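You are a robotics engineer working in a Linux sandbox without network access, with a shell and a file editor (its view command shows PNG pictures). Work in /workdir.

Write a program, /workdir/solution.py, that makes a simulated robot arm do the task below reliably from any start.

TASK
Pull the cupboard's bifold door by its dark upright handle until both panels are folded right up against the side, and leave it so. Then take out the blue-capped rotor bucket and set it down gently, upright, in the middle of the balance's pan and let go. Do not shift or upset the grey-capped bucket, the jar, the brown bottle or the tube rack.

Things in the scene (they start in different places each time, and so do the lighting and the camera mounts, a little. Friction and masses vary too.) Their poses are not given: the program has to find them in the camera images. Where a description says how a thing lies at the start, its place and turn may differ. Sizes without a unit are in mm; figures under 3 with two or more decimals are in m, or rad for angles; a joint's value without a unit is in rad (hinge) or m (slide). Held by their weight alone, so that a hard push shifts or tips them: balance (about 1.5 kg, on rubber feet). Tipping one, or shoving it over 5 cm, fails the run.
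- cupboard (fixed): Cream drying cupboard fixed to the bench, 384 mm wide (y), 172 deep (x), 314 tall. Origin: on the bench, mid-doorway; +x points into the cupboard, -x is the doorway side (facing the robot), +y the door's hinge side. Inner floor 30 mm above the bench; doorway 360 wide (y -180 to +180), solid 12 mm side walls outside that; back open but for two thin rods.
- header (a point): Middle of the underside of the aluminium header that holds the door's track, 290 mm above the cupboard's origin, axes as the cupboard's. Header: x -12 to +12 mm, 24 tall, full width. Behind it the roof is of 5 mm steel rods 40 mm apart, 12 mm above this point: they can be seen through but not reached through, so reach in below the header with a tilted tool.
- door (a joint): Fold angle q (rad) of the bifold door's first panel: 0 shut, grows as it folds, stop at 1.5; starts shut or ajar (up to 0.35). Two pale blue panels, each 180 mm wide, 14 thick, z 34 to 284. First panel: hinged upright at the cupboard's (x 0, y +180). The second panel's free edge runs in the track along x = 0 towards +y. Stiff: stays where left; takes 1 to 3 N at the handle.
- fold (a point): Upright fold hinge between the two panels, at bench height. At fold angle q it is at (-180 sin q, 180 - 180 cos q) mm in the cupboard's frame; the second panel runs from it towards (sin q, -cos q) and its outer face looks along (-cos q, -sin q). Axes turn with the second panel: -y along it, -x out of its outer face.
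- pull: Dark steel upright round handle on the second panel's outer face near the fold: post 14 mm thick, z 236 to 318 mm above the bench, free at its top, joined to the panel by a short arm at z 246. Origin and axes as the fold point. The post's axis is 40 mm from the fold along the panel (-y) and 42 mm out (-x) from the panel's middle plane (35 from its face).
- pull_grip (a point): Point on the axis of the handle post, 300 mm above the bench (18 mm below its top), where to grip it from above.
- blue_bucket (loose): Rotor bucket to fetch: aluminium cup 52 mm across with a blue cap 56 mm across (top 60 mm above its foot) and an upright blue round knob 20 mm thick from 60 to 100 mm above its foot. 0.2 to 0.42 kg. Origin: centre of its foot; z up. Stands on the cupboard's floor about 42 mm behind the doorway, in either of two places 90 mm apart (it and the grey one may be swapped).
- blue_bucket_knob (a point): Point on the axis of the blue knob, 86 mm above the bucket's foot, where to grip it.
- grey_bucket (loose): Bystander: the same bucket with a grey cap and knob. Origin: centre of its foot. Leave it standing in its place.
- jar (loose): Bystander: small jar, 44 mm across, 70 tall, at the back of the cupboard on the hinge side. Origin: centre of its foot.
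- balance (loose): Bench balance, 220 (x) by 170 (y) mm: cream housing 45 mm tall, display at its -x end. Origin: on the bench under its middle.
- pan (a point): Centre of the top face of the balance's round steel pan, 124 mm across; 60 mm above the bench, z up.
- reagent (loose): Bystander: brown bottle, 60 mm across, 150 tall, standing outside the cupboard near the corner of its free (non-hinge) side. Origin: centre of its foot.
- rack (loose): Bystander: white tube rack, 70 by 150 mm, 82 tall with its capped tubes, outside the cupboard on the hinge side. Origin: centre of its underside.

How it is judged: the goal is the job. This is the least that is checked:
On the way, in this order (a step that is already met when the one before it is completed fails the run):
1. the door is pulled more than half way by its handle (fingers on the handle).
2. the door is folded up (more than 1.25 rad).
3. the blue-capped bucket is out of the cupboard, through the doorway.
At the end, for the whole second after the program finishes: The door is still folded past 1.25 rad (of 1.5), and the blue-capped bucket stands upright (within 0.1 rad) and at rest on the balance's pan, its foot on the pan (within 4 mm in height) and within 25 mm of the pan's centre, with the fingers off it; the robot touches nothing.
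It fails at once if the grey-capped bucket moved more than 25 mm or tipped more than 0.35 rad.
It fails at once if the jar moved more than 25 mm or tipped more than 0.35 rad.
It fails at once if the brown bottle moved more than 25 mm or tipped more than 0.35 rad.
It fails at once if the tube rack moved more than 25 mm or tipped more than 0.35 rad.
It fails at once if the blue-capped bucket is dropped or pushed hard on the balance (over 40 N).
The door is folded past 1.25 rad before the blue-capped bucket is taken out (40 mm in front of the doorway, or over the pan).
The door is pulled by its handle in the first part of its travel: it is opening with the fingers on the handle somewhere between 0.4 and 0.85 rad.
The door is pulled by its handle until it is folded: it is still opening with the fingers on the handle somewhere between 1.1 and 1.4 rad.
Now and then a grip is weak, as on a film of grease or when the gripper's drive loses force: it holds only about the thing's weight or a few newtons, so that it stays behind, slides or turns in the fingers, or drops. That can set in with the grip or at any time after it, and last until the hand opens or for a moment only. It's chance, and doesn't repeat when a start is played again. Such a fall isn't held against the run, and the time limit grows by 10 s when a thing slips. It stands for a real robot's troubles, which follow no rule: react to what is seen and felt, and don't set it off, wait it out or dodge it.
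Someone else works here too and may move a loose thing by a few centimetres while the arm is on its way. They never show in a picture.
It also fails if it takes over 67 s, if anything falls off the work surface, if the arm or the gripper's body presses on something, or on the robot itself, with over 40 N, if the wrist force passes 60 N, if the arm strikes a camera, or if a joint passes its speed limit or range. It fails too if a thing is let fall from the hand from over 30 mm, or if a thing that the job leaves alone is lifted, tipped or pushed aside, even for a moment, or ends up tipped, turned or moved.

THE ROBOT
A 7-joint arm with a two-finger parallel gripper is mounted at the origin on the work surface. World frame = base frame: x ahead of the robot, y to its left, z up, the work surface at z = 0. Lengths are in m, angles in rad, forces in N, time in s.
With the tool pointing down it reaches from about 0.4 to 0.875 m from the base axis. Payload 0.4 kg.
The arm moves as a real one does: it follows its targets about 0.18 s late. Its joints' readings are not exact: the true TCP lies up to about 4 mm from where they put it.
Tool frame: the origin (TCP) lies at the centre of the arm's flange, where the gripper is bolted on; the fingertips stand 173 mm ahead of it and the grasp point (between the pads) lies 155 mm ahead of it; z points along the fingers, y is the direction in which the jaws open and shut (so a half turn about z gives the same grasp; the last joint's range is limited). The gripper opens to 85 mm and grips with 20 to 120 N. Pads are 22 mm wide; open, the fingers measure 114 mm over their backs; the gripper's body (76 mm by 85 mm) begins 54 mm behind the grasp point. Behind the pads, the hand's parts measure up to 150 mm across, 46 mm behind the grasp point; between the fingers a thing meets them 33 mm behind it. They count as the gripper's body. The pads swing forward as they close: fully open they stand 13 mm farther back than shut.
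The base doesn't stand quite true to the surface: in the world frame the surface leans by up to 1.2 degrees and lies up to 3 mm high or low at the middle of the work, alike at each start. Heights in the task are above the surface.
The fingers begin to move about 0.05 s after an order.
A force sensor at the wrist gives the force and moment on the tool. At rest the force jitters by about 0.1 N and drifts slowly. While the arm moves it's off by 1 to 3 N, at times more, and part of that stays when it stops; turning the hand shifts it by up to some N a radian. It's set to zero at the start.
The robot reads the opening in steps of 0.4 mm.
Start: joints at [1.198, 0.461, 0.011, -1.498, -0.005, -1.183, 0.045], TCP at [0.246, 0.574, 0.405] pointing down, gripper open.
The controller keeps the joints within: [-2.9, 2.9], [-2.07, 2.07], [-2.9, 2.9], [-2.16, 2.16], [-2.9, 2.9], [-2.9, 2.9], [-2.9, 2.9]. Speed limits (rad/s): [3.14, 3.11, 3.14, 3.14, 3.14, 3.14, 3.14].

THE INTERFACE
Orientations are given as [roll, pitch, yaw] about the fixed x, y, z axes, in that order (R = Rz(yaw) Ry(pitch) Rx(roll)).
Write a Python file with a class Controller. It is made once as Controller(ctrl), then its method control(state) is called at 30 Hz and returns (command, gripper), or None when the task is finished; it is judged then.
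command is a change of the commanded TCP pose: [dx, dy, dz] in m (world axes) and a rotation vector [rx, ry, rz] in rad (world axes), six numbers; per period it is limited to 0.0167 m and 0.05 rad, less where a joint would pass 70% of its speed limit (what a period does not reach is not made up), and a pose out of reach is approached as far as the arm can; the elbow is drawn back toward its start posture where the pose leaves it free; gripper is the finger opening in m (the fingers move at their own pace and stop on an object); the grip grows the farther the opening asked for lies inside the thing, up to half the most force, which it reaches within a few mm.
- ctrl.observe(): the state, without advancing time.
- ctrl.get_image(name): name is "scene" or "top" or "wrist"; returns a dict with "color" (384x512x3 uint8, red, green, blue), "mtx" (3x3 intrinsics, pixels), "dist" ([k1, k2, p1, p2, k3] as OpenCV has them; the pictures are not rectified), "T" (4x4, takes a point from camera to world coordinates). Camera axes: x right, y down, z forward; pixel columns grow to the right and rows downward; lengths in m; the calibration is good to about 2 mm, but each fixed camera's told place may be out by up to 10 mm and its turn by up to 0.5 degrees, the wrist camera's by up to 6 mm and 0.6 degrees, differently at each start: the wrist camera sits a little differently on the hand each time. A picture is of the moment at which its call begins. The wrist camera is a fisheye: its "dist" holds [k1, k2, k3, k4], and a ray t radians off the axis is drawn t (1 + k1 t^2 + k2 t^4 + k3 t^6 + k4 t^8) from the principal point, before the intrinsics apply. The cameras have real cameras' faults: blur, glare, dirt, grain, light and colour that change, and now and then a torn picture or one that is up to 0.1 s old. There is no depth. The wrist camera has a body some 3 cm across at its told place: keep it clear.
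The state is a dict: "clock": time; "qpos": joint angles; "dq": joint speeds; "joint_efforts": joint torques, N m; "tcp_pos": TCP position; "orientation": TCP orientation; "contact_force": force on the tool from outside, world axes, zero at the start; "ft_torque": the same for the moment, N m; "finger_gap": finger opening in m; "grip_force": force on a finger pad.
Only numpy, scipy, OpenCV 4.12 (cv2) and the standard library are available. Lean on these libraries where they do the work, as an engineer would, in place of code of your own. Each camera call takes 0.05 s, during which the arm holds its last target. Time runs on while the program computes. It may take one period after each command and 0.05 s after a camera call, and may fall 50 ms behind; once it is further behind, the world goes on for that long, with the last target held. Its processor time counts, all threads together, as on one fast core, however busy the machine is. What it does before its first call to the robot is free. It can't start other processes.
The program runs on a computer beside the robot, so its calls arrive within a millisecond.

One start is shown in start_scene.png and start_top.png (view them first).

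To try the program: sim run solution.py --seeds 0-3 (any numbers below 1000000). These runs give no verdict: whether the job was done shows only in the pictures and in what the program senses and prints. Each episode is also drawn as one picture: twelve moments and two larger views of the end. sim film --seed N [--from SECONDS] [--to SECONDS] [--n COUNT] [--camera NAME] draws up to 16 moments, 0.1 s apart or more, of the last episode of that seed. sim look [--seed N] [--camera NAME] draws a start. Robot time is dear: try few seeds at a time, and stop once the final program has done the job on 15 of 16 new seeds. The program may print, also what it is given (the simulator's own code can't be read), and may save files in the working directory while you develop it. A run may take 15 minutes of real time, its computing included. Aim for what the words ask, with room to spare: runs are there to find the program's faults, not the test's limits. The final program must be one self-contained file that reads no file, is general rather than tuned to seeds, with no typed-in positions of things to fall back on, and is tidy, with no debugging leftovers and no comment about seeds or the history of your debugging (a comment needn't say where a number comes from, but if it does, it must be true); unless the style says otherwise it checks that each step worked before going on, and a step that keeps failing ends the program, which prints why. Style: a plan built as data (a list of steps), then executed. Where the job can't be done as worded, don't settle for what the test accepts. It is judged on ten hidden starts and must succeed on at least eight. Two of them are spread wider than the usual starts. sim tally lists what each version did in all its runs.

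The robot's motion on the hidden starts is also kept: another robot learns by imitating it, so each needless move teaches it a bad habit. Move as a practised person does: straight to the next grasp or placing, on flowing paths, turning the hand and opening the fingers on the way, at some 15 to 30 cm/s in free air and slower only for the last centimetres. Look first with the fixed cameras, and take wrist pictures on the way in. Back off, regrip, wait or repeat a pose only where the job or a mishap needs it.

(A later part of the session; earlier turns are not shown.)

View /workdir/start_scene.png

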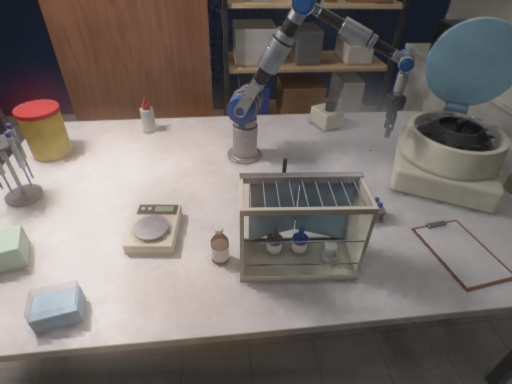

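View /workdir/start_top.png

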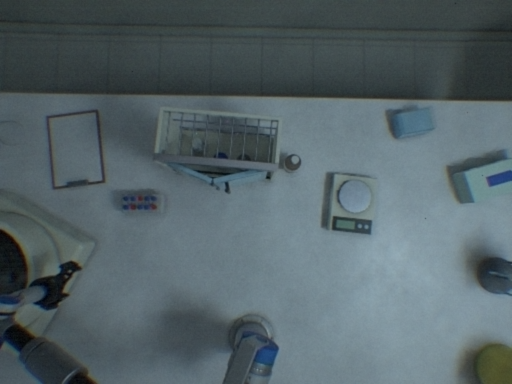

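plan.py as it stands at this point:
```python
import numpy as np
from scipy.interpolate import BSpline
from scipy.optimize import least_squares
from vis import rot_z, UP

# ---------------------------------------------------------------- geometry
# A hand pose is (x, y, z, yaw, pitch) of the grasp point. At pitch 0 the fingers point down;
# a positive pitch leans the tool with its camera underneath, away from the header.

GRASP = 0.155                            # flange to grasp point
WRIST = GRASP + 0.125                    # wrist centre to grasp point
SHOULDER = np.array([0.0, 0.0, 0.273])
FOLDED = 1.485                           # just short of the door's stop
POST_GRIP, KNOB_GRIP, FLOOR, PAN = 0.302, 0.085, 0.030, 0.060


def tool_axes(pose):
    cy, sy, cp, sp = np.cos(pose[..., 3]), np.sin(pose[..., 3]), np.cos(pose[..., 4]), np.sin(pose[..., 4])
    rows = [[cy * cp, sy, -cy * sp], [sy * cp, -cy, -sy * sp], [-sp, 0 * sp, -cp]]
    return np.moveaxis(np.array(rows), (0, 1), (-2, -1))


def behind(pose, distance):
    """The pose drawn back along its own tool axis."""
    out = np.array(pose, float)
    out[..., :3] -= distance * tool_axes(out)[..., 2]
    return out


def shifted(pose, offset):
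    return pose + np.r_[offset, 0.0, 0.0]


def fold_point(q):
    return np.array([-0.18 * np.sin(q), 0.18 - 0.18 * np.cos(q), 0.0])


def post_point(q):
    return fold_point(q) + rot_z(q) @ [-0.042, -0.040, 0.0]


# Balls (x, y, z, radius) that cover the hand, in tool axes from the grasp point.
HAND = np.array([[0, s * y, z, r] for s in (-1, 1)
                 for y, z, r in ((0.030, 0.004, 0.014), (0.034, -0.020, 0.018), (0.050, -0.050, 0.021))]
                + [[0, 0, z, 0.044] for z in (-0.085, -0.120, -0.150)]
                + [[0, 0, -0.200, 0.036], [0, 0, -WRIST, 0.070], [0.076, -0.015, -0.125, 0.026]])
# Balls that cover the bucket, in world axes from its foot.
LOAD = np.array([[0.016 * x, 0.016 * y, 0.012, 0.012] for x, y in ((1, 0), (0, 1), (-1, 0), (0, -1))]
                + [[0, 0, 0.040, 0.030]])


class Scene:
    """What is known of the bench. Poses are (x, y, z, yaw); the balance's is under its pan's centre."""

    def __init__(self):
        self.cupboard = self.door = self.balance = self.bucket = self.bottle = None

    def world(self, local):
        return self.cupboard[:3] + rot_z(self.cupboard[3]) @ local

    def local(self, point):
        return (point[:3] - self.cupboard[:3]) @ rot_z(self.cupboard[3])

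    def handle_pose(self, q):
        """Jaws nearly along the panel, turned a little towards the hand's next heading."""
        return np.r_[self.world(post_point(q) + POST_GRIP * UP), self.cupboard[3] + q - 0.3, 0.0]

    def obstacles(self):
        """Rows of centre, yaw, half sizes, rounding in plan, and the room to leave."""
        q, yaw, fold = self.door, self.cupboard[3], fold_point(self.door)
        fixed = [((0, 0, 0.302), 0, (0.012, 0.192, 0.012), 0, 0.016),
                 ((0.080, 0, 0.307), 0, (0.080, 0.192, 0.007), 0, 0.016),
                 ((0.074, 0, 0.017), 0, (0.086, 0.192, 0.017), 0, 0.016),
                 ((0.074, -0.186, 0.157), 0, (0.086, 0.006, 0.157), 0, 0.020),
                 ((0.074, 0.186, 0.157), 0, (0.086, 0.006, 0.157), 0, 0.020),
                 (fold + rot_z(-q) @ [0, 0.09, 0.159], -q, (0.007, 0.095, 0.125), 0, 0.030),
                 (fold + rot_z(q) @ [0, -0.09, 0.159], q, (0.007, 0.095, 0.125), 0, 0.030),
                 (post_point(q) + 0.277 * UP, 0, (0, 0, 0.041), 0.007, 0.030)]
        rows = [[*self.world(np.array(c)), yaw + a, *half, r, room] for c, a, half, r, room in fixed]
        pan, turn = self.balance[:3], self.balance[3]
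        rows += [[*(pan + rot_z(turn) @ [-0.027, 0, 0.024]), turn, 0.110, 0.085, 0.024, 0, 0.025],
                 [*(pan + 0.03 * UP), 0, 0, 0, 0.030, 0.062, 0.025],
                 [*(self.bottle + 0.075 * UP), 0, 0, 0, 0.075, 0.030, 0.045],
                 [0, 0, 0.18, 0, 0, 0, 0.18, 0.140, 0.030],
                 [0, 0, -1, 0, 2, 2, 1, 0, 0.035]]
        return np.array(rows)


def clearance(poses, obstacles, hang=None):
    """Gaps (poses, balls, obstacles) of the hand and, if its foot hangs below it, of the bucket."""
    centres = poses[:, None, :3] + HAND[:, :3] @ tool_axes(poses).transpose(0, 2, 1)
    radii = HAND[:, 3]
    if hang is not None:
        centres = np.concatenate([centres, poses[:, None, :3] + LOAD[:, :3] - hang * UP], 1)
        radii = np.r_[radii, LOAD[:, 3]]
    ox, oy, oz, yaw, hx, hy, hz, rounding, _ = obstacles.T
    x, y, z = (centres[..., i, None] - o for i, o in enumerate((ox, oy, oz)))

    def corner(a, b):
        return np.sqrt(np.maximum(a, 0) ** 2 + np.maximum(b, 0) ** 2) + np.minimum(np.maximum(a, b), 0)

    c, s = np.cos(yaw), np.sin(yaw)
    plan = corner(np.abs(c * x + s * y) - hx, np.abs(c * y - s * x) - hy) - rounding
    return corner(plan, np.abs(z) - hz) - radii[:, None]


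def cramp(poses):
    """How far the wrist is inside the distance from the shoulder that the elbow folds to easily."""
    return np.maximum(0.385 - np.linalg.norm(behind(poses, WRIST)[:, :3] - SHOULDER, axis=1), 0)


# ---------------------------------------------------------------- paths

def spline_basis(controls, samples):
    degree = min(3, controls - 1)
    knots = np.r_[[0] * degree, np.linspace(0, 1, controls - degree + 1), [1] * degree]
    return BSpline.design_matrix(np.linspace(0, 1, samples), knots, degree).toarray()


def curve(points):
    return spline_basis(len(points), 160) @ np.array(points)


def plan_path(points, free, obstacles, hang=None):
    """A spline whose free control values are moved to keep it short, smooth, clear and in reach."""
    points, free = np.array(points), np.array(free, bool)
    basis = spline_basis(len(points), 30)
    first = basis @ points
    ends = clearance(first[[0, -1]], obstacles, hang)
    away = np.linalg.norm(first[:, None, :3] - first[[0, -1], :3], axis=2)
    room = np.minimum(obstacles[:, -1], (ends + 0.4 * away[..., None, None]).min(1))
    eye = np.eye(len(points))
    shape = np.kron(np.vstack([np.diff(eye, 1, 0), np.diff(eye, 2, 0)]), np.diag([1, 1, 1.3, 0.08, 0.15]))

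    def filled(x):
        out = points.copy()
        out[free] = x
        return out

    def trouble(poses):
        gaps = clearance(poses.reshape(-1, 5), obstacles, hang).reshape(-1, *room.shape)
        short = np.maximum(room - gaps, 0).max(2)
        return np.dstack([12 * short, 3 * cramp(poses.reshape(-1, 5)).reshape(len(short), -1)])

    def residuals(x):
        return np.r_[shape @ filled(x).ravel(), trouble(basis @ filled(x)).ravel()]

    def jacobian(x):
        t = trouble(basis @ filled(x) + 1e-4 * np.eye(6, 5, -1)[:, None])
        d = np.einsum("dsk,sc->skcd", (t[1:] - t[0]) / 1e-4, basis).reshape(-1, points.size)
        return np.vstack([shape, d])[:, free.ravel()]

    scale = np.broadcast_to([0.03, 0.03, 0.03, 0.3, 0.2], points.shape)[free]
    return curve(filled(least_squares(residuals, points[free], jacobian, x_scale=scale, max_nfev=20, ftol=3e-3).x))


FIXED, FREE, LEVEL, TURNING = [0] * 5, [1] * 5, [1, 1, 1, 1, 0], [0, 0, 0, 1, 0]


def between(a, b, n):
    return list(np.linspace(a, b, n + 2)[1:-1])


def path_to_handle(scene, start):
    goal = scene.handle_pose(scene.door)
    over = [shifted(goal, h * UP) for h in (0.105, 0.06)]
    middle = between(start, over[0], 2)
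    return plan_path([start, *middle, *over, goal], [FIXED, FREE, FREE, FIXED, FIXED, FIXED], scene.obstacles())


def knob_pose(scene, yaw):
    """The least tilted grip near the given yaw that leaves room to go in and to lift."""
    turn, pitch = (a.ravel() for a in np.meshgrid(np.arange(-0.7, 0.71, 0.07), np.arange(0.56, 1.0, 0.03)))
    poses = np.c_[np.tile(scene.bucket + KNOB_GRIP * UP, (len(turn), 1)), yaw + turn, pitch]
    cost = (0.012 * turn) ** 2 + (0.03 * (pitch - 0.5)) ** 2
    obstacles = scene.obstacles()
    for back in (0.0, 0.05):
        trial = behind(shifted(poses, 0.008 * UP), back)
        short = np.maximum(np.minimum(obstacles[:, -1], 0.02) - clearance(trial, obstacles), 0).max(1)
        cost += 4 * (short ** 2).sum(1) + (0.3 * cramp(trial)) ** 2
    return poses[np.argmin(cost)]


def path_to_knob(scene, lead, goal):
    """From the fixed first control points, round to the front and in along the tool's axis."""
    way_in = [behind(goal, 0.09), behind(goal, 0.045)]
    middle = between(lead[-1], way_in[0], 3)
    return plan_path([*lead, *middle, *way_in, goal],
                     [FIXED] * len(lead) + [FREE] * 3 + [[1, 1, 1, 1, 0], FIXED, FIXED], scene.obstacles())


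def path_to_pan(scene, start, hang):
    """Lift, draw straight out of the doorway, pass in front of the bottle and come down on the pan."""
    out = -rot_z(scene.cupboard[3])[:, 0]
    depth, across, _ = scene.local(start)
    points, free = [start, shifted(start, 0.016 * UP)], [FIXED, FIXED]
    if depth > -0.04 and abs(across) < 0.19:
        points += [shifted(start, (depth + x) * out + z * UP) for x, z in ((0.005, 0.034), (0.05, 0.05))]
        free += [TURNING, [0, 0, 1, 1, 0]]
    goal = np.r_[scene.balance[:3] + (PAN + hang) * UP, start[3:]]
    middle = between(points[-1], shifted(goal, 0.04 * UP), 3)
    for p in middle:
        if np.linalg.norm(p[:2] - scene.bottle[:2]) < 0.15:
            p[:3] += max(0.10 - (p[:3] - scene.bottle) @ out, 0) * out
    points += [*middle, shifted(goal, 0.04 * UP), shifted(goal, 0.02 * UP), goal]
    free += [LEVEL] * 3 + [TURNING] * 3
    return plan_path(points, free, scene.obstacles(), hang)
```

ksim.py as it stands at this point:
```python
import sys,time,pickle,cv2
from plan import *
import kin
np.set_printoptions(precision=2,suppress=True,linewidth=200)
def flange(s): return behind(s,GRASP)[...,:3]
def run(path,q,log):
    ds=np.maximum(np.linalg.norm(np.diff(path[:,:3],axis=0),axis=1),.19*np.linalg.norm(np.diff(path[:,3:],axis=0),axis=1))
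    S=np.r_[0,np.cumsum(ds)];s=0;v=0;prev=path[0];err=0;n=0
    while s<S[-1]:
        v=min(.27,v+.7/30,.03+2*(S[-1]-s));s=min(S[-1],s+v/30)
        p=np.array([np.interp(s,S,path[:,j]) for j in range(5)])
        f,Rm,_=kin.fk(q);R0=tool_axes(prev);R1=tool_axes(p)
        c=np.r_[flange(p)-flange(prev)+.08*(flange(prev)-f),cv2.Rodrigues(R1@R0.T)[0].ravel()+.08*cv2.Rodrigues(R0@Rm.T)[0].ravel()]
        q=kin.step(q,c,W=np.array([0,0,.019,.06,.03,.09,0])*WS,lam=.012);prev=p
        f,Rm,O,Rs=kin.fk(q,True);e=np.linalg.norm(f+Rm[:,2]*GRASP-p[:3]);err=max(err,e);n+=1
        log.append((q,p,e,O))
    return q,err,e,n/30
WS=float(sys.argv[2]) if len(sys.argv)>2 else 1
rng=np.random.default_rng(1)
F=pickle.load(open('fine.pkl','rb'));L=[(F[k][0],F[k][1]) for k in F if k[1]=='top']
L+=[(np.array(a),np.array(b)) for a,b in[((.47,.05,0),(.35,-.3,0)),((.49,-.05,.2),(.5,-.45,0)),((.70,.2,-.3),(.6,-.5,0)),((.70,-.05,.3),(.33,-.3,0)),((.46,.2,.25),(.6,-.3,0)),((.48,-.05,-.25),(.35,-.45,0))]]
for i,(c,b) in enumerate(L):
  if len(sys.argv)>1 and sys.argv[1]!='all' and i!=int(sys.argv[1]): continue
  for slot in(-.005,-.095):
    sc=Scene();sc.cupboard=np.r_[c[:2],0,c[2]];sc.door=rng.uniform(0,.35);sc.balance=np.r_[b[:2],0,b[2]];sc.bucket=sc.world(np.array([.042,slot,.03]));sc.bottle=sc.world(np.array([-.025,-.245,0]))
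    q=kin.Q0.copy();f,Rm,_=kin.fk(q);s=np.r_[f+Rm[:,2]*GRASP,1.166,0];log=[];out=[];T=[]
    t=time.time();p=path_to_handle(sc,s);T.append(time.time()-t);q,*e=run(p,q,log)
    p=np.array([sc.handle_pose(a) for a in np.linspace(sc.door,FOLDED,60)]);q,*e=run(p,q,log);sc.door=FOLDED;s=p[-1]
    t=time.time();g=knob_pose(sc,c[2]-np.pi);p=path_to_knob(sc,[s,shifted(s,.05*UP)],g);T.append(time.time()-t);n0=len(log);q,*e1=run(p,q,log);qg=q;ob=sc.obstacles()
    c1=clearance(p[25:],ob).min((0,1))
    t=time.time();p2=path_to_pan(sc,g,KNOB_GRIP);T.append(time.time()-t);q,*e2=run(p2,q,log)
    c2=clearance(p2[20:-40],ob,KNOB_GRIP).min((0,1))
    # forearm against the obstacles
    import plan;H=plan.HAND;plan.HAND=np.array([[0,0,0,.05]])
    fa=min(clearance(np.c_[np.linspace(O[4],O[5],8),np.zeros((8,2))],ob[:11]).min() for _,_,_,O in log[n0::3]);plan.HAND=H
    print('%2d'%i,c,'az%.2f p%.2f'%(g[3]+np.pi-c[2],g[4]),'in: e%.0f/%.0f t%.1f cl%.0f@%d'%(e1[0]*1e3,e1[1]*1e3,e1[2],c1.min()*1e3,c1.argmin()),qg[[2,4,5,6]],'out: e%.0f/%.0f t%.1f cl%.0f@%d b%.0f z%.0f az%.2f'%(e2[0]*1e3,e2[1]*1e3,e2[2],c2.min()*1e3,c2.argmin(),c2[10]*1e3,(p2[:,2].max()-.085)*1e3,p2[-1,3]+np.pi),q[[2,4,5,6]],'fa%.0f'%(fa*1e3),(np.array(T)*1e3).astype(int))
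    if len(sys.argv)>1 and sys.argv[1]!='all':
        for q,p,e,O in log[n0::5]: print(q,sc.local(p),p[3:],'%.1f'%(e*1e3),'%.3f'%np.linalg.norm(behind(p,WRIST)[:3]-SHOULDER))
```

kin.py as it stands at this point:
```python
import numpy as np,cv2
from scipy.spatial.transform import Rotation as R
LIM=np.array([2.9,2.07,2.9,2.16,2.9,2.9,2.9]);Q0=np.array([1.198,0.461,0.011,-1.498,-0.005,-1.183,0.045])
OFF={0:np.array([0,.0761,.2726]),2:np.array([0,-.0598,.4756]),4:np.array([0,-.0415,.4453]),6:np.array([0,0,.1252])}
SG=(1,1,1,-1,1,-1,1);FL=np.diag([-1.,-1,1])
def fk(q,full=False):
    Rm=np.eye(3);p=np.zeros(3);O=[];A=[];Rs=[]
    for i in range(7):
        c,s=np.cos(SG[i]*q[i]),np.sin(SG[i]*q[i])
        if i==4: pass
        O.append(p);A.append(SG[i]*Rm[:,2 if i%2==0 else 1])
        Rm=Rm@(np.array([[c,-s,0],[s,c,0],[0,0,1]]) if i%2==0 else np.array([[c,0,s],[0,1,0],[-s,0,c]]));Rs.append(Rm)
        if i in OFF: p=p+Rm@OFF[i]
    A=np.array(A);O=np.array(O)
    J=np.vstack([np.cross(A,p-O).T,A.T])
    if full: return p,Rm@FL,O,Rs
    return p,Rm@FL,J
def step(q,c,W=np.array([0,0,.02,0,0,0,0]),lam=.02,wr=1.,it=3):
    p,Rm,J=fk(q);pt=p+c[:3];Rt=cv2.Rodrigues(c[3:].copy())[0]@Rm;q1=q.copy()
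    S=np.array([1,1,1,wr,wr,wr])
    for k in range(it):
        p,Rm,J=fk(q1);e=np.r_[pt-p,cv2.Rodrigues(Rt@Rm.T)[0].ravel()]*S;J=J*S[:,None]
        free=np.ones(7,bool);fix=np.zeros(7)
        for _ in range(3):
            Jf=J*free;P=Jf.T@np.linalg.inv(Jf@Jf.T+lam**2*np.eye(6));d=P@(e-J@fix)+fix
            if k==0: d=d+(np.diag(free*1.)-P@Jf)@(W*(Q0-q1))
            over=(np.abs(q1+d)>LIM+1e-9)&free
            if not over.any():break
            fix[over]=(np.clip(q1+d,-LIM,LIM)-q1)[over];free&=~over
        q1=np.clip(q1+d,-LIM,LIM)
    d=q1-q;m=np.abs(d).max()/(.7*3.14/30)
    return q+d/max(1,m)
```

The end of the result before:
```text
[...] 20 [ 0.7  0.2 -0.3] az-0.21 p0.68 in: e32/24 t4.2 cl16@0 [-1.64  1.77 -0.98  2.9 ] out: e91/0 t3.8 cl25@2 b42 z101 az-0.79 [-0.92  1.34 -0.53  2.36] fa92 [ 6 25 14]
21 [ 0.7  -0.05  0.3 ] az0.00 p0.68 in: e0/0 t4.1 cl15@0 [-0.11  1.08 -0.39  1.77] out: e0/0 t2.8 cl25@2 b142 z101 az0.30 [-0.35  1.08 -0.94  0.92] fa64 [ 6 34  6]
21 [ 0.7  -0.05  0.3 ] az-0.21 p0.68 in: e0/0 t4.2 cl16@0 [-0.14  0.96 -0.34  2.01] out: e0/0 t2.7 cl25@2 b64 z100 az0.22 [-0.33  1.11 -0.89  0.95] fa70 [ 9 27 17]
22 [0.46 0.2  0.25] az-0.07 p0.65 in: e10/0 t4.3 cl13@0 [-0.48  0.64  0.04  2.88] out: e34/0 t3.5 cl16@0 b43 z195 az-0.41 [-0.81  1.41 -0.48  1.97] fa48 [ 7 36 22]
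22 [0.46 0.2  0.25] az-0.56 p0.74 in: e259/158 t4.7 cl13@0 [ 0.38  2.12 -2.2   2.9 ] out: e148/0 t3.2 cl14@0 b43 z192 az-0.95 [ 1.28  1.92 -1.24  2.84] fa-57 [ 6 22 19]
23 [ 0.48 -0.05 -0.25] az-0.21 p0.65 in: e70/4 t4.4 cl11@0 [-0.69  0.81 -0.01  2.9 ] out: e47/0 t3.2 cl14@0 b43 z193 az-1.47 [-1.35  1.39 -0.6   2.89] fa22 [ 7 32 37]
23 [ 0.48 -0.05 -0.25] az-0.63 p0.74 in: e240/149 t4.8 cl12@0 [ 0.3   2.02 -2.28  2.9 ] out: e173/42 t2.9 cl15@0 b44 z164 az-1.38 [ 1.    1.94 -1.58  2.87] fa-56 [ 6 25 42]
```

```bash
cd /workdir; python3 - <<'E'
s=open('plan.py').read()
a=s.index('# Balls (x, y');b=s.index('class Scene')
s=s[:a]+'''# Balls (x, y, z, radius) that cover the hand, in tool axes from the grasp point.
HAND = np.array([[0, s * y, z, r] for s in (-1, 1)
                 for y, z, r in ((0.030, 0.004, 0.014), (0.034, -0.020, 0.018), (0.050, -0.050, 0.021))]
                + [[0, 0, z, 0.041] for z in (-0.085, -0.120, -0.150)]
                + [[0, 0, -0.195, 0.036], [0, 0, -WRIST, 0.070], [0.076, -0.015, -0.125, 0.026]])
# Balls that cover the bucket, from its foot.
BUCKET = np.array([[0.016 * x, 0.016 * y, 0.012, 0.012] for x, y in ((1, 0), (0, 1), (-1, 0), (0, -1))]
                  + [[0, 0, 0.040, 0.030]])


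def loaded_hand(pitch, hang):
    """The hand's balls with those of a bucket that is upright at this pitch, its foot `hang` below."""
    axes = tool_axes(np.array([0, 0, 0, 0, pitch]))
    return np.vstack([HAND, np.c_[(BUCKET[:, :3] - hang * UP) @ axes, BUCKET[:, 3]]])


'''+s[b:]
a=s.index('def clearance');b=s.index('    ox, oy')
s=s[:a]+'''def clearance(poses, obstacles, balls=HAND):
    """Gaps between the balls and the obstacles, indexed (pose, ball, obstacle)."""
    centres = poses[:, None, :3] + balls[:, :3] @ tool_axes(poses).transpose(0, 2, 1)
'''+s[b:]
s=s.replace("- radii[:, None]","- balls[:, 3:]")
a=s.index('def cramp');b=s.index('# ---------------------------------------------------------------- paths')
s=s[:a]+'''def strain(poses):
    """Two measures of an awkward arm: the wrist nearer the shoulder than the elbow folds to, and
    the tool leaning to the arm's right, where the last joint runs out of range."""
    wrist = behind(poses, WRIST)[:, :3] - SHOULDER
    lean = np.sin(poses[:, 4]) * np.sin(poses[:, 3] + np.pi - np.arctan2(wrist[:, 1], wrist[:, 0]))
    return np.maximum(np.c_[P['d'] - np.linalg.norm(wrist, axis=1), P['wl'] * (P['l'] - lean)], 0)


P=dict(d=.39,wl=.1,l=.05,ws=4,wt=.25,wz=.3,ks=.3)

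'''+s[b:]
a=s.index('def plan_path');b=s.index('def between')
s=s[:a]+'''def plan_path(points, free, obstacles, balls=HAND, keep=(0, 0, 0, 0, 0), sideways=1.0):
    """A spline whose free control values are moved to keep it short, smooth, clear and in reach.

    `keep` weighs, for each coordinate, how much it should stay as given."""
    points, free = np.array(points), np.array(free, bool)
    basis = spline_basis(len(points), 30)
    first = basis @ points
    ends = clearance(first[[0, -1]], obstacles, balls)
    away = np.linalg.norm(first[:, None, :3] - first[[0, -1], :3], axis=2)
    room = np.minimum(obstacles[:, -1], (ends + 0.4 * away[..., None, None]).min(1))
    eye = np.eye(len(points))
    shape = np.kron(np.vstack([np.diff(eye, 1, 0), np.diff(eye, 2, 0)]), np.diag([1, 1, 1.3, 0.1, 0.15]))
    stay = np.kron(eye, np.diag(keep))

    def filled(x):
        out = points.copy()
        out[free] = x
        return out

    def trouble(poses):
        poses = poses.reshape(-1, 5)
        short = np.maximum(room - clearance(poses, obstacles, balls).reshape(-1, *room.shape), 0).max(2)
        return np.dstack([12 * short, P['ws'] * strain(poses).reshape(len(short), -1, 2) * [1, sideways]])

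    def residuals(x):
        p = filled(x)
        return np.r_[shape @ p.ravel(), stay @ (p - points).ravel(), trouble(basis @ p).ravel()]

    def jacobian(x):
        t = trouble(basis @ filled(x) + 1e-4 * np.eye(6, 5, -1)[:, None])
        d = np.einsum("dsk,sc->skcd", (t[1:] - t[0]) / 1e-4, basis).reshape(-1, points.size)
        return np.vstack([shape, stay, d])[:, free.ravel()]

    scale = np.broadcast_to([0.03, 0.03, 0.03, 0.3, 0.2], points.shape)[free]
    return curve(filled(least_squares(residuals, points[free], jacobian, x_scale=scale, max_nfev=25, ftol=2e-3).x))


FIXED, FREE, TURNING = [0] * 5, [1] * 5, [0, 0, 0, 1, 0]


'''+s[b:]
s=s.replace("np.arange(-0.7, 0.71, 0.07), np.arange(0.56, 1.0, 0.03)","np.arange(-0.5, 0.71, 0.05), np.arange(0.55, 1.0, 0.025)")
s=s.replace("""    cost = (0.012 * turn) ** 2 + (0.03 * (pitch - 0.5)) ** 2
""","""    cost = (0.012 * turn) ** 2 + (0.03 * (pitch - 0.5)) ** 2 + ((P['ks'] * strain(poses)) ** 2).sum(1)
""").replace(" + (0.3 * cramp(trial)) ** 2","").replace("for back in (0.0, 0.05):","for back in (0.0, 0.03):")
s=s.replace("[[1, 1, 1, 1, 0], FIXED, FIXED], scene.obstacles())","[FREE, [0, 0, 0, 1, 1], FIXED], scene.obstacles())")
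s=s.replace("way_in = [behind(goal, 0.09), behind(goal, 0.045)]","way_in = [behind(goal, 0.09), behind(goal, 0.04)]")
s=s.replace("free += [TURNING, [0, 0, 1, 1, 0]]","free += [[0, 0, 0, 1, 1], [0, 0, 1, 1, 1]]").replace("[LEVEL] * 3","[FREE] * 3")
s=s.replace("return plan_path(points, free, scene.obstacles(), hang)","return plan_path(points, free, scene.obstacles(), loaded_hand(start[4], hang), (0, 0, P['wz'], 0, P['wt']))")
open('plan.py','w').write(s)
s=open('ksim.py').read()
s=s.replace("ob,KNOB_GRIP)","ob,loaded_hand(g[4],KNOB_GRIP))").replace("import plan;H=plan.HAND;plan.HAND=np.array([[0,0,0,.05]])","").replace(";plan.HAND=H","").replace("ob[:11])","ob[:11],np.array([[0,0,0,.05]]))")
s=s.replace("    S=np.r_[0,np.cumsum(ds)]","""    from scipy.ndimage import maximum_filter1d,gaussian_filter1d
    qq=q.copy();D=[]
    for a in path[2::2]:
        f,Rm,_=kin.fk(qq);q1=kin.step(qq,np.r_[flange(a)-f,cv2.Rodrigues(tool_axes(a)@Rm.T)[0].ravel()],W=np.array([0,0,.019,.06,.03,.09,0])*WS,lam=.012,vm=10);D.append(np.abs(q1-qq).max());qq=q1
    D=np.interp(np.arange(len(ds)),np.arange(len(D))*2+.5,D)/2
    ds=np.maximum(ds,gaussian_filter1d(maximum_filter1d(D,9),2)*.17)
    S=np.r_[0,np.cumsum(ds)]""")
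s=s.replace("z%.0f az%.2f'%(","tl%.2f z%.0f az%.2f'%(").replace("c2[10]*1e3,","c2[10]*1e3,g[4]-p2[:,4].min(),")
s=s.replace("rng=np","import os;P.update(eval('dict(%s)'%os.environ.get('P','')))\nrng=np")
open('ksim.py','w').write(s)
s=open('kin.py').read().replace("it=3):","it=3,vm=.7*3.14/30):").replace("/(.7*3.14/30)","/vm");open('kin.py','w').write(s)
E
OMP_NUM_THREADS=1 python3 ksim.py
```

```text
 0 [ 0.54  0.1  -0.19] az0.25 p0.65 in: e0/0 t3.9 cl15@0 [-0.3   1.21 -0.04  2.1 ] out: e0/0 t3.4 cl19@3 b42 tl0.07 z195 az0.12 [-0.37  1.14 -0.85  1.18] fa63 [11 45 39]
 0 [ 0.54  0.1  -0.19] az-0.15 p0.65 in: e0/0 t4.1 cl15@0 [-0.76  0.99 -0.09  2.78] out: e0/0 t3.0 cl14@3 b43 tl0.26 z147 az0.39 [-0.28  0.99 -1.    1.07] fa66 [ 7 46 35]
 1 [0.64 0.19 0.18] az0.15 p0.65 in: e0/0 t3.9 cl15@0 [-0.29  0.98 -0.21  2.22] out: e0/0 t3.8 cl25@2 b67 tl0.00 z100 az0.36 [-0.1   0.86 -1.02  1.19] fa66 [11 54 13]
 1 [0.64 0.19 0.18] az-0.15 p0.65 in: e0/0 t4.1 cl15@0 [-0.49  0.89 -0.18  2.57] out: e0/0 t3.5 cl18@3 b44 tl0.00 z101 az0.12 [-0.17  0.98 -0.87  1.3 ] fa66 [10 43 23]
 2 [ 0.56 -0.05 -0.14] az0.10 p0.65 in: e0/0 t3.9 cl15@0 [-0.28  1.42 -0.17  1.72] out: e0/0 t2.7 cl25@2 b44 tl0.04 z101 az0.44 [-0.26  0.94 -1.05  0.97] fa67 [10 36 38]
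 2 [ 0.56 -0.05 -0.14] az-0.15 p0.65 in: e0/0 t4.1 cl15@0 [-0.29  1.23 -0.08  2.03] out: e0/0 t2.4 cl19@3 b44 tl0.08 z103 az0.29 [-0.28  1.01 -0.96  1.04] fa66 [10 55 61]
 3 [ 0.48  0.16 -0.18] az0.25 p0.65 in: e0/0 t3.9 cl11@0 [-0.51  0.69  0.05  2.86] out: e0/0 t3.4 cl14@0 b43 tl0.31 z182 az0.79 [-1.64 -0.51 -0.96  2.15] fa63 [ 7 36 81]
 3 [ 0.48  0.16 -0.18] az-0.15 p0.63 in: e0/0 t4.1 cl8@0 [-0.98  1.09 -0.17  2.9 ] out: e0/0 t3.1 cl11@0 b43 tl0.45 z159 az0.64 [-1.68 -0.5  -0.83  2.29] fa62 [ 9 38 81]
 4 [ 0.66  0.   -0.13] az0.15 p0.65 in: e0/0 t3.9 cl15@0 [-0.31  0.99 -0.2   2.23] out: e0/0 t2.9 cl25@2 b76 tl0.00 z101 az0.10 [-0.35  1.14 -0.82  1.12] fa66 [10 49 16]
 4 [ 0.66  0.   -0.13] az-0.15 p0.65 in: e0/0 t4.1 cl15@0 [-0.5   0.88 -0.17  2.6 ] out: e0/0 t2.6 cl18@3 b48 tl0.00 z100 az0.04 [-0.26  1.13 -0.75  1.17] fa66 [11 55 17]
 5 [ 0.54  0.17 -0.09] az0.25 p0.65 in: e0/0 t3.9 cl15@0 [-0.38  1.12 -0.06  2.25] out: e0/0 t3.1 cl24@0 b43 tl0.04 z107 az0.85 [-0.21  0.85 -1.1   0.86] fa63 [ 7 38 64]
 5 [ 0.54  0.17 -0.09] az-0.15 p0.65 in: e0/0 t4.2 cl15@3 [-0.8   1.01 -0.13  2.82] out: e0/0 t2.8 cl14@3 b44 tl0.19 z131 az1.05 [-0.24  0.78 -1.21  0.76] fa66 [ 8 48 62]
 6 [0.6  0.13 0.14] az0.10 p0.65 in: e0/0 t3.9 cl15@0 [-0.28  1.16 -0.17  2.01] out: e0/0 t3.0 cl25@2 b44 tl0.05 z101 az0.41 [-0.19  1.   -0.85  1.36] fa67 [ 7 43 13]
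 6 [0.6  0.13 0.14] az-0.15 p0.65 in: e0/0 t4.1 cl15@0 [-0.38  1.02 -0.13  2.31] out: e0/0 t2.7 cl20@3 b44 tl0.05 z101 az0.20 [-0.21  1.06 -0.69  1.48] fa66 [ 7 38 12]
 7 [ 0.53  0.05 -0.18] az0.25 p0.65 in: e0/0 t4.0 cl14@0 [-0.4   1.63 -0.18  1.55] out: e0/0 t3.2 cl21@0 b44 tl0.07 z118 az1.08 [-0.05  0.6  -1.34  0.78] fa63 [ 7 37 56]
 7 [ 0.53  0.05 -0.18] az-0.15 p0.65 in: e0/0 t4.1 cl15@0 [-0.54  1.03 -0.    2.51] out: e0/0 t2.8 cl16@3 b44 tl0.26 z147 az0.10 [-0.38  1.14 -0.86  1.16] fa66 [ 7 41 57]
 8 [ 0.51  0.1  -0.06] az0.25 p0.65 in: e0/0 t4.3 cl14@0 [-0.42  1.68 -0.19  1.49] out: e0/0 t4.2 cl17@0 b43 tl0.17 z195 az0.20 [-0.13  0.9  -0.94  1.38] fa63 [ 9 40 43]
 8 [ 0.51  0.1  -0.06] az-0.15 p0.65 in: e0/0 t4.1 cl13@0 [-0.51  0.9   0.02  2.64] out: e0/0 t3.5 cl16@3 b42 tl0.31 z150 az-0.52 [-0.38  1.12 -0.46  1.88] fa66 [ 7 46 31]
 9 [ 0.64 -0.02 -0.05] az0.05 p0.65 in: e0/0 t4.0 cl15@0 [-0.28  1.   -0.18  2.2 ] out: e0/0 t2.7 cl25@2 b45 tl0.00 z100 az0.03 [-0.28  1.14 -0.71  1.33] fa68 [ 7 59 20]
 9 [ 0.64 -0.02 -0.05] az-0.15 p0.65 in: e0/0 t4.1 cl15@0 [-0.36  0.95 -0.17  2.35] out: e0/0 t2.4 cl21@3 b44 tl0.01 z100 az-0.11 [-0.26  1.17 -0.59  1.43] fa66 [ 7 33 20]
10 [ 0.58  0.19 -0.17] az0.40 p0.68 in: e0/0 t3.8 cl15@0 [-0.21  1.07 -0.05  2.18] out: e0/0 t3.2 cl25@0 b43 tl0.15 z134 az0.79 [-0.13  0.89 -1.06  1.04] fa59 [ 7 36 21]
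10 [ 0.58  0.19 -0.17] az-0.15 p0.65 in: e0/0 t4.2 cl14@3 [-0.99  1.13 -0.3   2.9 ] out: e0/0 t2.9 cl13@3 b44 tl0.18 z144 az0.60 [-0.29  1.02 -0.97  1.12] fa66 [ 8 43 26]
11 [ 0.53  0.2  -0.17] az0.40 p0.68 in: e0/0 t3.8 cl15@0 [-0.11  1.22  0.03  2.03] out: e9/0 t4.0 cl16@3 b43 tl0.11 z196 az0.30 [-0.3   1.11 -0.87  1.26] fa59 [ 7 46 44]
11 [ 0.53  0.2  -0.17] az-0.15 p0.65 in: e0/0 t4.3 cl14@3 [-1.03  1.17 -0.27  2.9 ] out: e0/0 t3.5 cl13@3 b42 tl0.31 z152 az0.61 [-0.15  0.89 -1.04  1.17] fa66 [ 7 35 20]
12 [0.54 0.09 0.01] az0.15 p0.65 in: e0/0 t3.9 cl15@0 [-0.31  1.51 -0.15  1.66] out: e0/0 t3.1 cl25@2 b44 tl0.07 z103 az0.81 [-0.08  0.79 -1.13  1.05] fa66 [ 9 40 34]
12 [0.54 0.09 0.01] az-0.15 p0.65 in: e0/0 t4.1 cl15@0 [-0.35  1.14 -0.02  2.22] out: e0/0 t2.7 cl17@3 b44 tl0.17 z107 az0.64 [-0.13  0.87 -1.04  1.12] fa66 [ 8 42 34]
13 [ 0.61  0.01 -0.16] az0.20 p0.65 in: e0/0 t3.9 cl15@0 [-0.29  1.14 -0.16  2.05] out: e0/0 t3.1 cl25@2 b43 tl0.09 z101 az0.30 [-0.12  0.92 -0.88  1.38] fa65 [ 9 45 23]
13 [ 0.61  0.01 -0.16] az-0.15 p0.65 in: e0/0 t4.1 cl15@0 [-0.54  0.98 -0.13  2.54] out: e0/0 t2.8 cl17@3 b44 tl0.09 z102 az0.16 [-0.12  0.96 -0.77  1.47] fa66 [ 7 42 33]
14 [0.51 0.08 0.06] az0.10 p0.65 in: e0/0 t4.3 cl15@0 [-0.45  1.69 -0.2   1.5 ] out: e0/0 t3.3 cl21@0 b43 tl0.13 z108 az0.81 [-0.06  0.76 -1.16  1.07] fa67 [ 8 45 51]
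14 [0.51 0.08 0.06] az-0.15 p0.65 in: e2/2 t4.2 cl15@0 [-0.09  1.24  0.04  2.01] out: e2/0 t3.2 cl18@3 b44 tl0.25 z117 az0.59 [-0.12  0.87 -1.03  1.16] fa65 [ 7 43 31]
15 [ 0.56 -0.   -0.16] az0.15 p0.65 in: e0/0 t3.9 cl15@0 [-0.27  1.37 -0.13  1.8 ] out: e0/0 t3.1 cl25@2 b43 tl0.07 z104 az0.59 [-0.04  0.77 -1.12  1.11] fa66 [10 54 39]
15 [ 0.56 -0.   -0.16] az-0.15 p0.65 in: e0/0 t4.1 cl15@0 [-0.41  1.09 -0.05  2.32] out: e0/0 t2.8 cl17@3 b44 tl0.15 z107 az0.40 [-0.09  0.86 -1.    1.19] fa66 [10 60 57]
16 [0.55 0.16 0.  ] az0.25 p0.65 in: e0/0 t3.9 cl15@0 [-0.26  1.27 -0.1   1.94] out: e0/0 t3.7 cl26@2 b43 tl0.06 z107 az1.10 [ 0.19  0.46 -1.4   1.02] fa63 [ 9 65 44]
16 [0.55 0.16 0.  ] az-0.15 p0.65 in: e0/0 t4.1 cl15@0 [-0.64  1.01 -0.09  2.63] out: e0/0 t3.3 cl15@3 b43 tl0.21 z114 az0.68 [ 0.03  0.7  -1.16  1.18] fa66 [ 7 49 32]
17 [ 0.62  0.08 -0.05] az0.20 p0.65 in: e0/0 t3.9 cl15@0 [-0.3   1.1  -0.18  2.1 ] out: e0/0 t2.9 cl25@2 b76 tl0.01 z101 az0.63 [-0.31  0.92 -1.06  0.85] fa65 [10 52 26]
17 [ 0.62  0.08 -0.05] az-0.15 p0.65 in: e0/0 t4.1 cl15@0 [-0.54  0.93 -0.14  2.59] out: e0/0 t2.7 cl17@3 b46 tl0.01 z101 az0.45 [-0.29  0.99 -0.95  0.94] fa66 [ 8 39 25]
18 [0.47 0.05 0.  ] az0.05 p0.63 in: e0/0 t3.9 cl10@0 [-0.82  1.72 -0.32  1.63] out: e0/0 t3.0 cl11@0 b44 tl0.13 z106 az1.16 [-0.26  0.66 -1.3   0.62] fa63 [ 7 42 51]
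18 [0.47 0.05 0.  ] az-0.15 p0.63 in: e0/0 t4.1 cl12@0 [-0.79  1.71 -0.28  1.66] out: e0/0 t2.8 cl11@0 b44 tl0.34 z111 az0.93 [-0.32  0.78 -1.22  0.71] fa62 [ 7 37 53]
19 [ 0.49 -0.05  0.2 ] az0.10 p0.65 in: e0/0 t4.0 cl15@0 [-0.29  1.47 -0.44  1.24] out: e0/0 t2.8 cl25@2 b44 tl0.04 z101 az0.82 [ 0.08  0.62 -1.23  1.1 ] fa67 [ 9 35 20]
19 [ 0.49 -0.05  0.2 ] az-0.20 p0.65 in: e0/0 t4.2 cl15@0 [-0.32  1.52 -0.34  1.39] out: e0/0 t2.6 cl21@3 b44 tl0.06 z101 az0.38 [-0.11  0.88 -0.98  1.26] fa65 [ 7 44 15]
20 [ 0.7  0.2 -0.3] az0.40 p0.68 in: e0/0 t3.9 cl14@0 [-0.47  0.74 -0.2   2.76] out: e0/0 t4.1 cl23@0 b41 tl0.11 z101 az0.13 [-0.04  0.86 -0.81  1.58] fa59 [ 7 45 14]
20 [ 0.7  0.2 -0.3] az-0.15 p0.65 in: e31/31 t5.3 cl13@3 [-1.59  1.72 -0.95  2.9 ] out: e31/0 t6.1 cl13@3 b42 tl0.17 z110 az-0.48 [-0.5   1.1  -0.51  2.06] fa70 [ 7 31 28]
21 [ 0.7  -0.05  0.3 ] az-0.00 p0.65 in: e0/0 t4.0 cl15@0 [-0.12  0.98 -0.4   1.88] out: e0/0 t2.8 cl25@2 b143 tl0.00 z100 az0.30 [-0.33  1.04 -0.91  0.96] fa65 [ 6 29  7]
21 [ 0.7  -0.05  0.3 ] az-0.20 p0.65 in: e0/0 t4.1 cl14@0 [-0.16  0.88 -0.37  2.09] out: e0/0 t2.7 cl25@2 b64 tl0.00 z100 az0.24 [-0.31  1.06 -0.87  1.  ] fa65 [ 7 29 12]
22 [0.46 0.2  0.25] az0.15 p0.65 in: e0/0 t4.1 cl13@0 [-0.55  1.75 -0.24  1.46] out: e0/0 t3.8 cl15@0 b42 tl0.22 z196 az-0.41 [-0.5   1.13 -0.3   2.11] fa66 [ 8 62 41]
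22 [0.46 0.2  0.25] az-0.15 p0.65 in: e1/0 t4.6 cl13@0 [-0.7   1.76 -0.2   1.66] out: e0/0 t3.4 cl16@0 b43 tl0.33 z122 az0.71 [-0.13  0.87 -1.03  1.22] fa66 [11 61 26]
23 [ 0.48 -0.05 -0.25] az0.05 p0.63 in: e0/0 t3.9 cl11@0 [-0.66  1.64 -0.2   1.7 ] out: e0/0 t3.3 cl13@0 b43 tl0.34 z148 az-0.57 [-0.54  1.31 -0.49  1.57] fa63 [11 50 79]
23 [ 0.48 -0.05 -0.25] az-0.15 p0.63 in: e0/0 t4.1 cl12@0 [-0.66  1.64 -0.18  1.73] out: e0/0 t3.0 cl13@0 b44 tl0.33 z139 az0.24 [-0.29  0.97 -1.01  1.08] fa62 [10 53 60]
```

```bash
cd /workdir; python3 - <<'E'
s=open('plan.py').read()
s=s.replace("((0.030, 0.004, 0.014), (0.034, -0.020, 0.018), (0.050, -0.050, 0.021))","((0.028, 0.004, 0.013), (0.040, -0.040, 0.019), (0.050, -0.078, 0.019))")
s=s.replace("0.075, 0.030, 0.045]","0.075, 0.030, 0.040]").replace("wl=.1,l=.05,ws=4,wt=.25,wz=.3,ks=.3","wl=.1,l=.05,ws=4,wt=.3,wz=.6,ks=.5")
open('plan.py','w').write(s)
s=open('ksim.py').read()
a=s.index("F=pickle");b=s.index("for i,(c,b)")
s=s[:a]+'''L=[]
while len(L)<60:
    c=np.array([rng.uniform(.46,.70),rng.uniform(-.08,.24),rng.uniform(-.28,.28)]);b=np.array([rng.uniform(.33,.62),rng.uniform(-.55,-.24),rng.uniform(-.4,.4)])
    if np.hypot(*c[:2])>.49 and (rot_z(-c[2])@np.r_[b[:2]-c[:2],0])[1]<-.34 and (rot_z(-c[2])@np.r_[b[:2]-c[:2],0])[0]<.1: L.append((c,b))
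ST=[]
'''+s[b:]
s=s.replace("(-.005,-.095)","(0,-.09)").replace("np.array([.042,slot,.03])","np.array([.042,slot,.03])+(i%4==0)*np.r_[np.random.default_rng(i).uniform(-.02,.02,2),0]")
s=s.replace("    print('%2d'%i,c,","    ST.append([g[3]+np.pi-c[2],e1[0]*1e3,e1[2],c1.min()*1e3,e2[0]*1e3,e2[2],c2.min()*1e3,g[4]-p2[:,4].min(),(p2[:,2].max()-.085)*1e3,fa*1e3,qg[6]])\n    if max(e1[0],e2[0])>.004 or min(c1.min(),c2.min())<.008 or len(sys.argv)>1 and sys.argv[1]!='all': print('%2d'%i,slot,c,")
s+="print('az ein tin clin eout tout clout tilt z fa q7');print(np.percentile(ST,[0,10,50,90,100],axis=0))\n"
open('ksim.py','w').write(s)
E
export OMP_NUM_THREADS=1; python3 ksim.py >a1 & P="wl=.2" python3 ksim.py > a2 & python3 ksim.py all 0.4 >a3 & P="wl=.2,d=.38,wt=.4" python3 ksim.py >a4; wait; tail -n 30 a1 a2 a3 a4
```

```text
==> a1 <==
28 0 [ 0.61  0.12 -0.26] az0.40 p0.75 in: e0/0 t4.5 cl-31@1 [0.05 0.77 0.11 2.42] out: e1/0 t4.5 cl25@2 b38 tl0.06 z102 az0.99 [ 0.1   0.73 -1.21  1.04] fa50 [ 9 36 29]
az ein tin clin eout tout clout tilt z fa q7
[[ -0.25   0.     3.7  -31.13   0.     2.33  11.48   0.    99.93  49.82   1.34]
 [ -0.     0.     3.9   14.     0.     2.73  16.47   0.   100.07  62.39   1.45]
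 [  0.05   0.     3.97  14.95   0.     3.27  24.92   0.04 100.55  65.68   2.06]
 [  0.35   0.01   4.17  15.28   0.01   3.83  25.14   0.17 114.09  68.26   2.65]
 [  0.55   1.91   5.    15.63   0.93   4.53  25.52   0.3  192.45  68.69   2.9 ]]

==> a2 <==
21 0 [ 0.55  0.16 -0.27] az0.55 p0.73 in: e0/0 t4.1 cl-31@1 [-0.77  1.92 -0.43  1.41] out: e0/0 t4.0 cl16@3 b38 tl0.16 z191 az0.37 [-0.2   1.03 -1.04  1.09] fa42 [ 9 44 42]
51 0 [ 0.53  0.23 -0.13] az0.55 p0.73 in: e0/0 t3.8 cl-31@1 [-0.68  1.9  -0.39  1.37] out: e0/0 t3.4 cl17@3 b37 tl0.13 z191 az0.55 [-0.32  1.16 -0.97  1.06] fa45 [ 9 50 28]
az ein tin clin eout tout clout tilt z fa q7
[[ -0.2    0.     3.67 -31.4    0.     2.33   9.05   0.    99.91  42.32   1.06]
 [ -0.     0.     3.9   13.23   0.     2.73  14.27   0.   100.07  60.06   1.38]
 [  0.1    0.     3.97  14.85   0.     3.25  24.81   0.04 100.58  65.2    2.01]
 [  0.4    0.01   4.21  15.34   0.01   3.83  25.14   0.17 127.29  68.24   2.53]
 [  0.65   1.48   4.87  15.54   2.65   4.87  25.59   0.32 192.64 132.21   2.9 ]]

==> a3 <==
28 0 [ 0.61  0.12 -0.26] az0.40 p0.75 in: e0/0 t4.8 cl-31@1 [0.17 1.03 0.12 2.11] out: e1/0 t4.2 cl25@2 b38 tl0.06 z102 az0.99 [-0.06  0.82 -1.26  0.98] fa50 [11 55 44]
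az ein tin clin eout tout clout tilt z fa q7
[[ -0.25   0.     3.67 -31.13   0.     2.33  11.48   0.    99.93  49.82   1.32]
 [ -0.     0.     3.9   14.     0.     2.73  16.47   0.   100.07  62.39   1.4 ]
 [  0.05   0.     3.97  14.95   0.     3.27  24.92   0.04 100.55  65.69   1.99]
 [  0.35   0.01   4.14  15.28   0.01   3.83  25.14   0.17 114.09  68.27   2.54]
 [  0.55   1.28   5.    15.63   2.83   4.17  25.52   0.3  192.45  68.7    2.9 ]]

==> a4 <==
10 -0.09 [ 0.49  0.12 -0.07] az0.05 p0.63 in: e0/0 t4.2 cl11@0 [-0.59  1.64 -0.17  1.68] out: e6/0 t3.4 cl13@0 b38 tl0.20 z192 az0.44 [-0.26  0.98 -0.94  1.26] fa63 [ 7 28 29]
21 0 [ 0.55  0.16 -0.27] az0.55 p0.73 in: e0/0 t3.9 cl-31@1 [-0.8   1.92 -0.45  1.43] out: e0/0 t3.8 cl16@0 b38 tl0.05 z190 az0.74 [-0.03  0.78 -1.24  0.99] fa41 [12 53 49]
51 0 [ 0.53  0.23 -0.13] az0.55 p0.73 in: e0/0 t3.8 cl-32@1 [-0.71  1.9  -0.41  1.39] out: e0/0 t3.5 cl17@3 b37 tl0.11 z191 az0.44 [-0.37  1.23 -0.91  1.09] fa45 [ 9 61 56]
az ein tin clin eout tout clout tilt z fa q7
[[ -0.2    0.     3.67 -31.65   0.     2.33   9.12   0.   100.05  40.91   1.06]
 [ -0.     0.     3.9   13.76   0.     2.73  14.55   0.   100.07  60.07   1.4 ]
 [  0.1    0.     3.97  14.86   0.     3.27  25.1    0.02 100.49  65.48   2.01]
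 [  0.4    0.01   4.2   15.38   0.01   3.8   25.17   0.1  139.61  68.24   2.52]
 [  0.65   0.88   4.57  15.54   6.22   4.8   25.64   0.2  192.32 132.21   2.9 ]]
```

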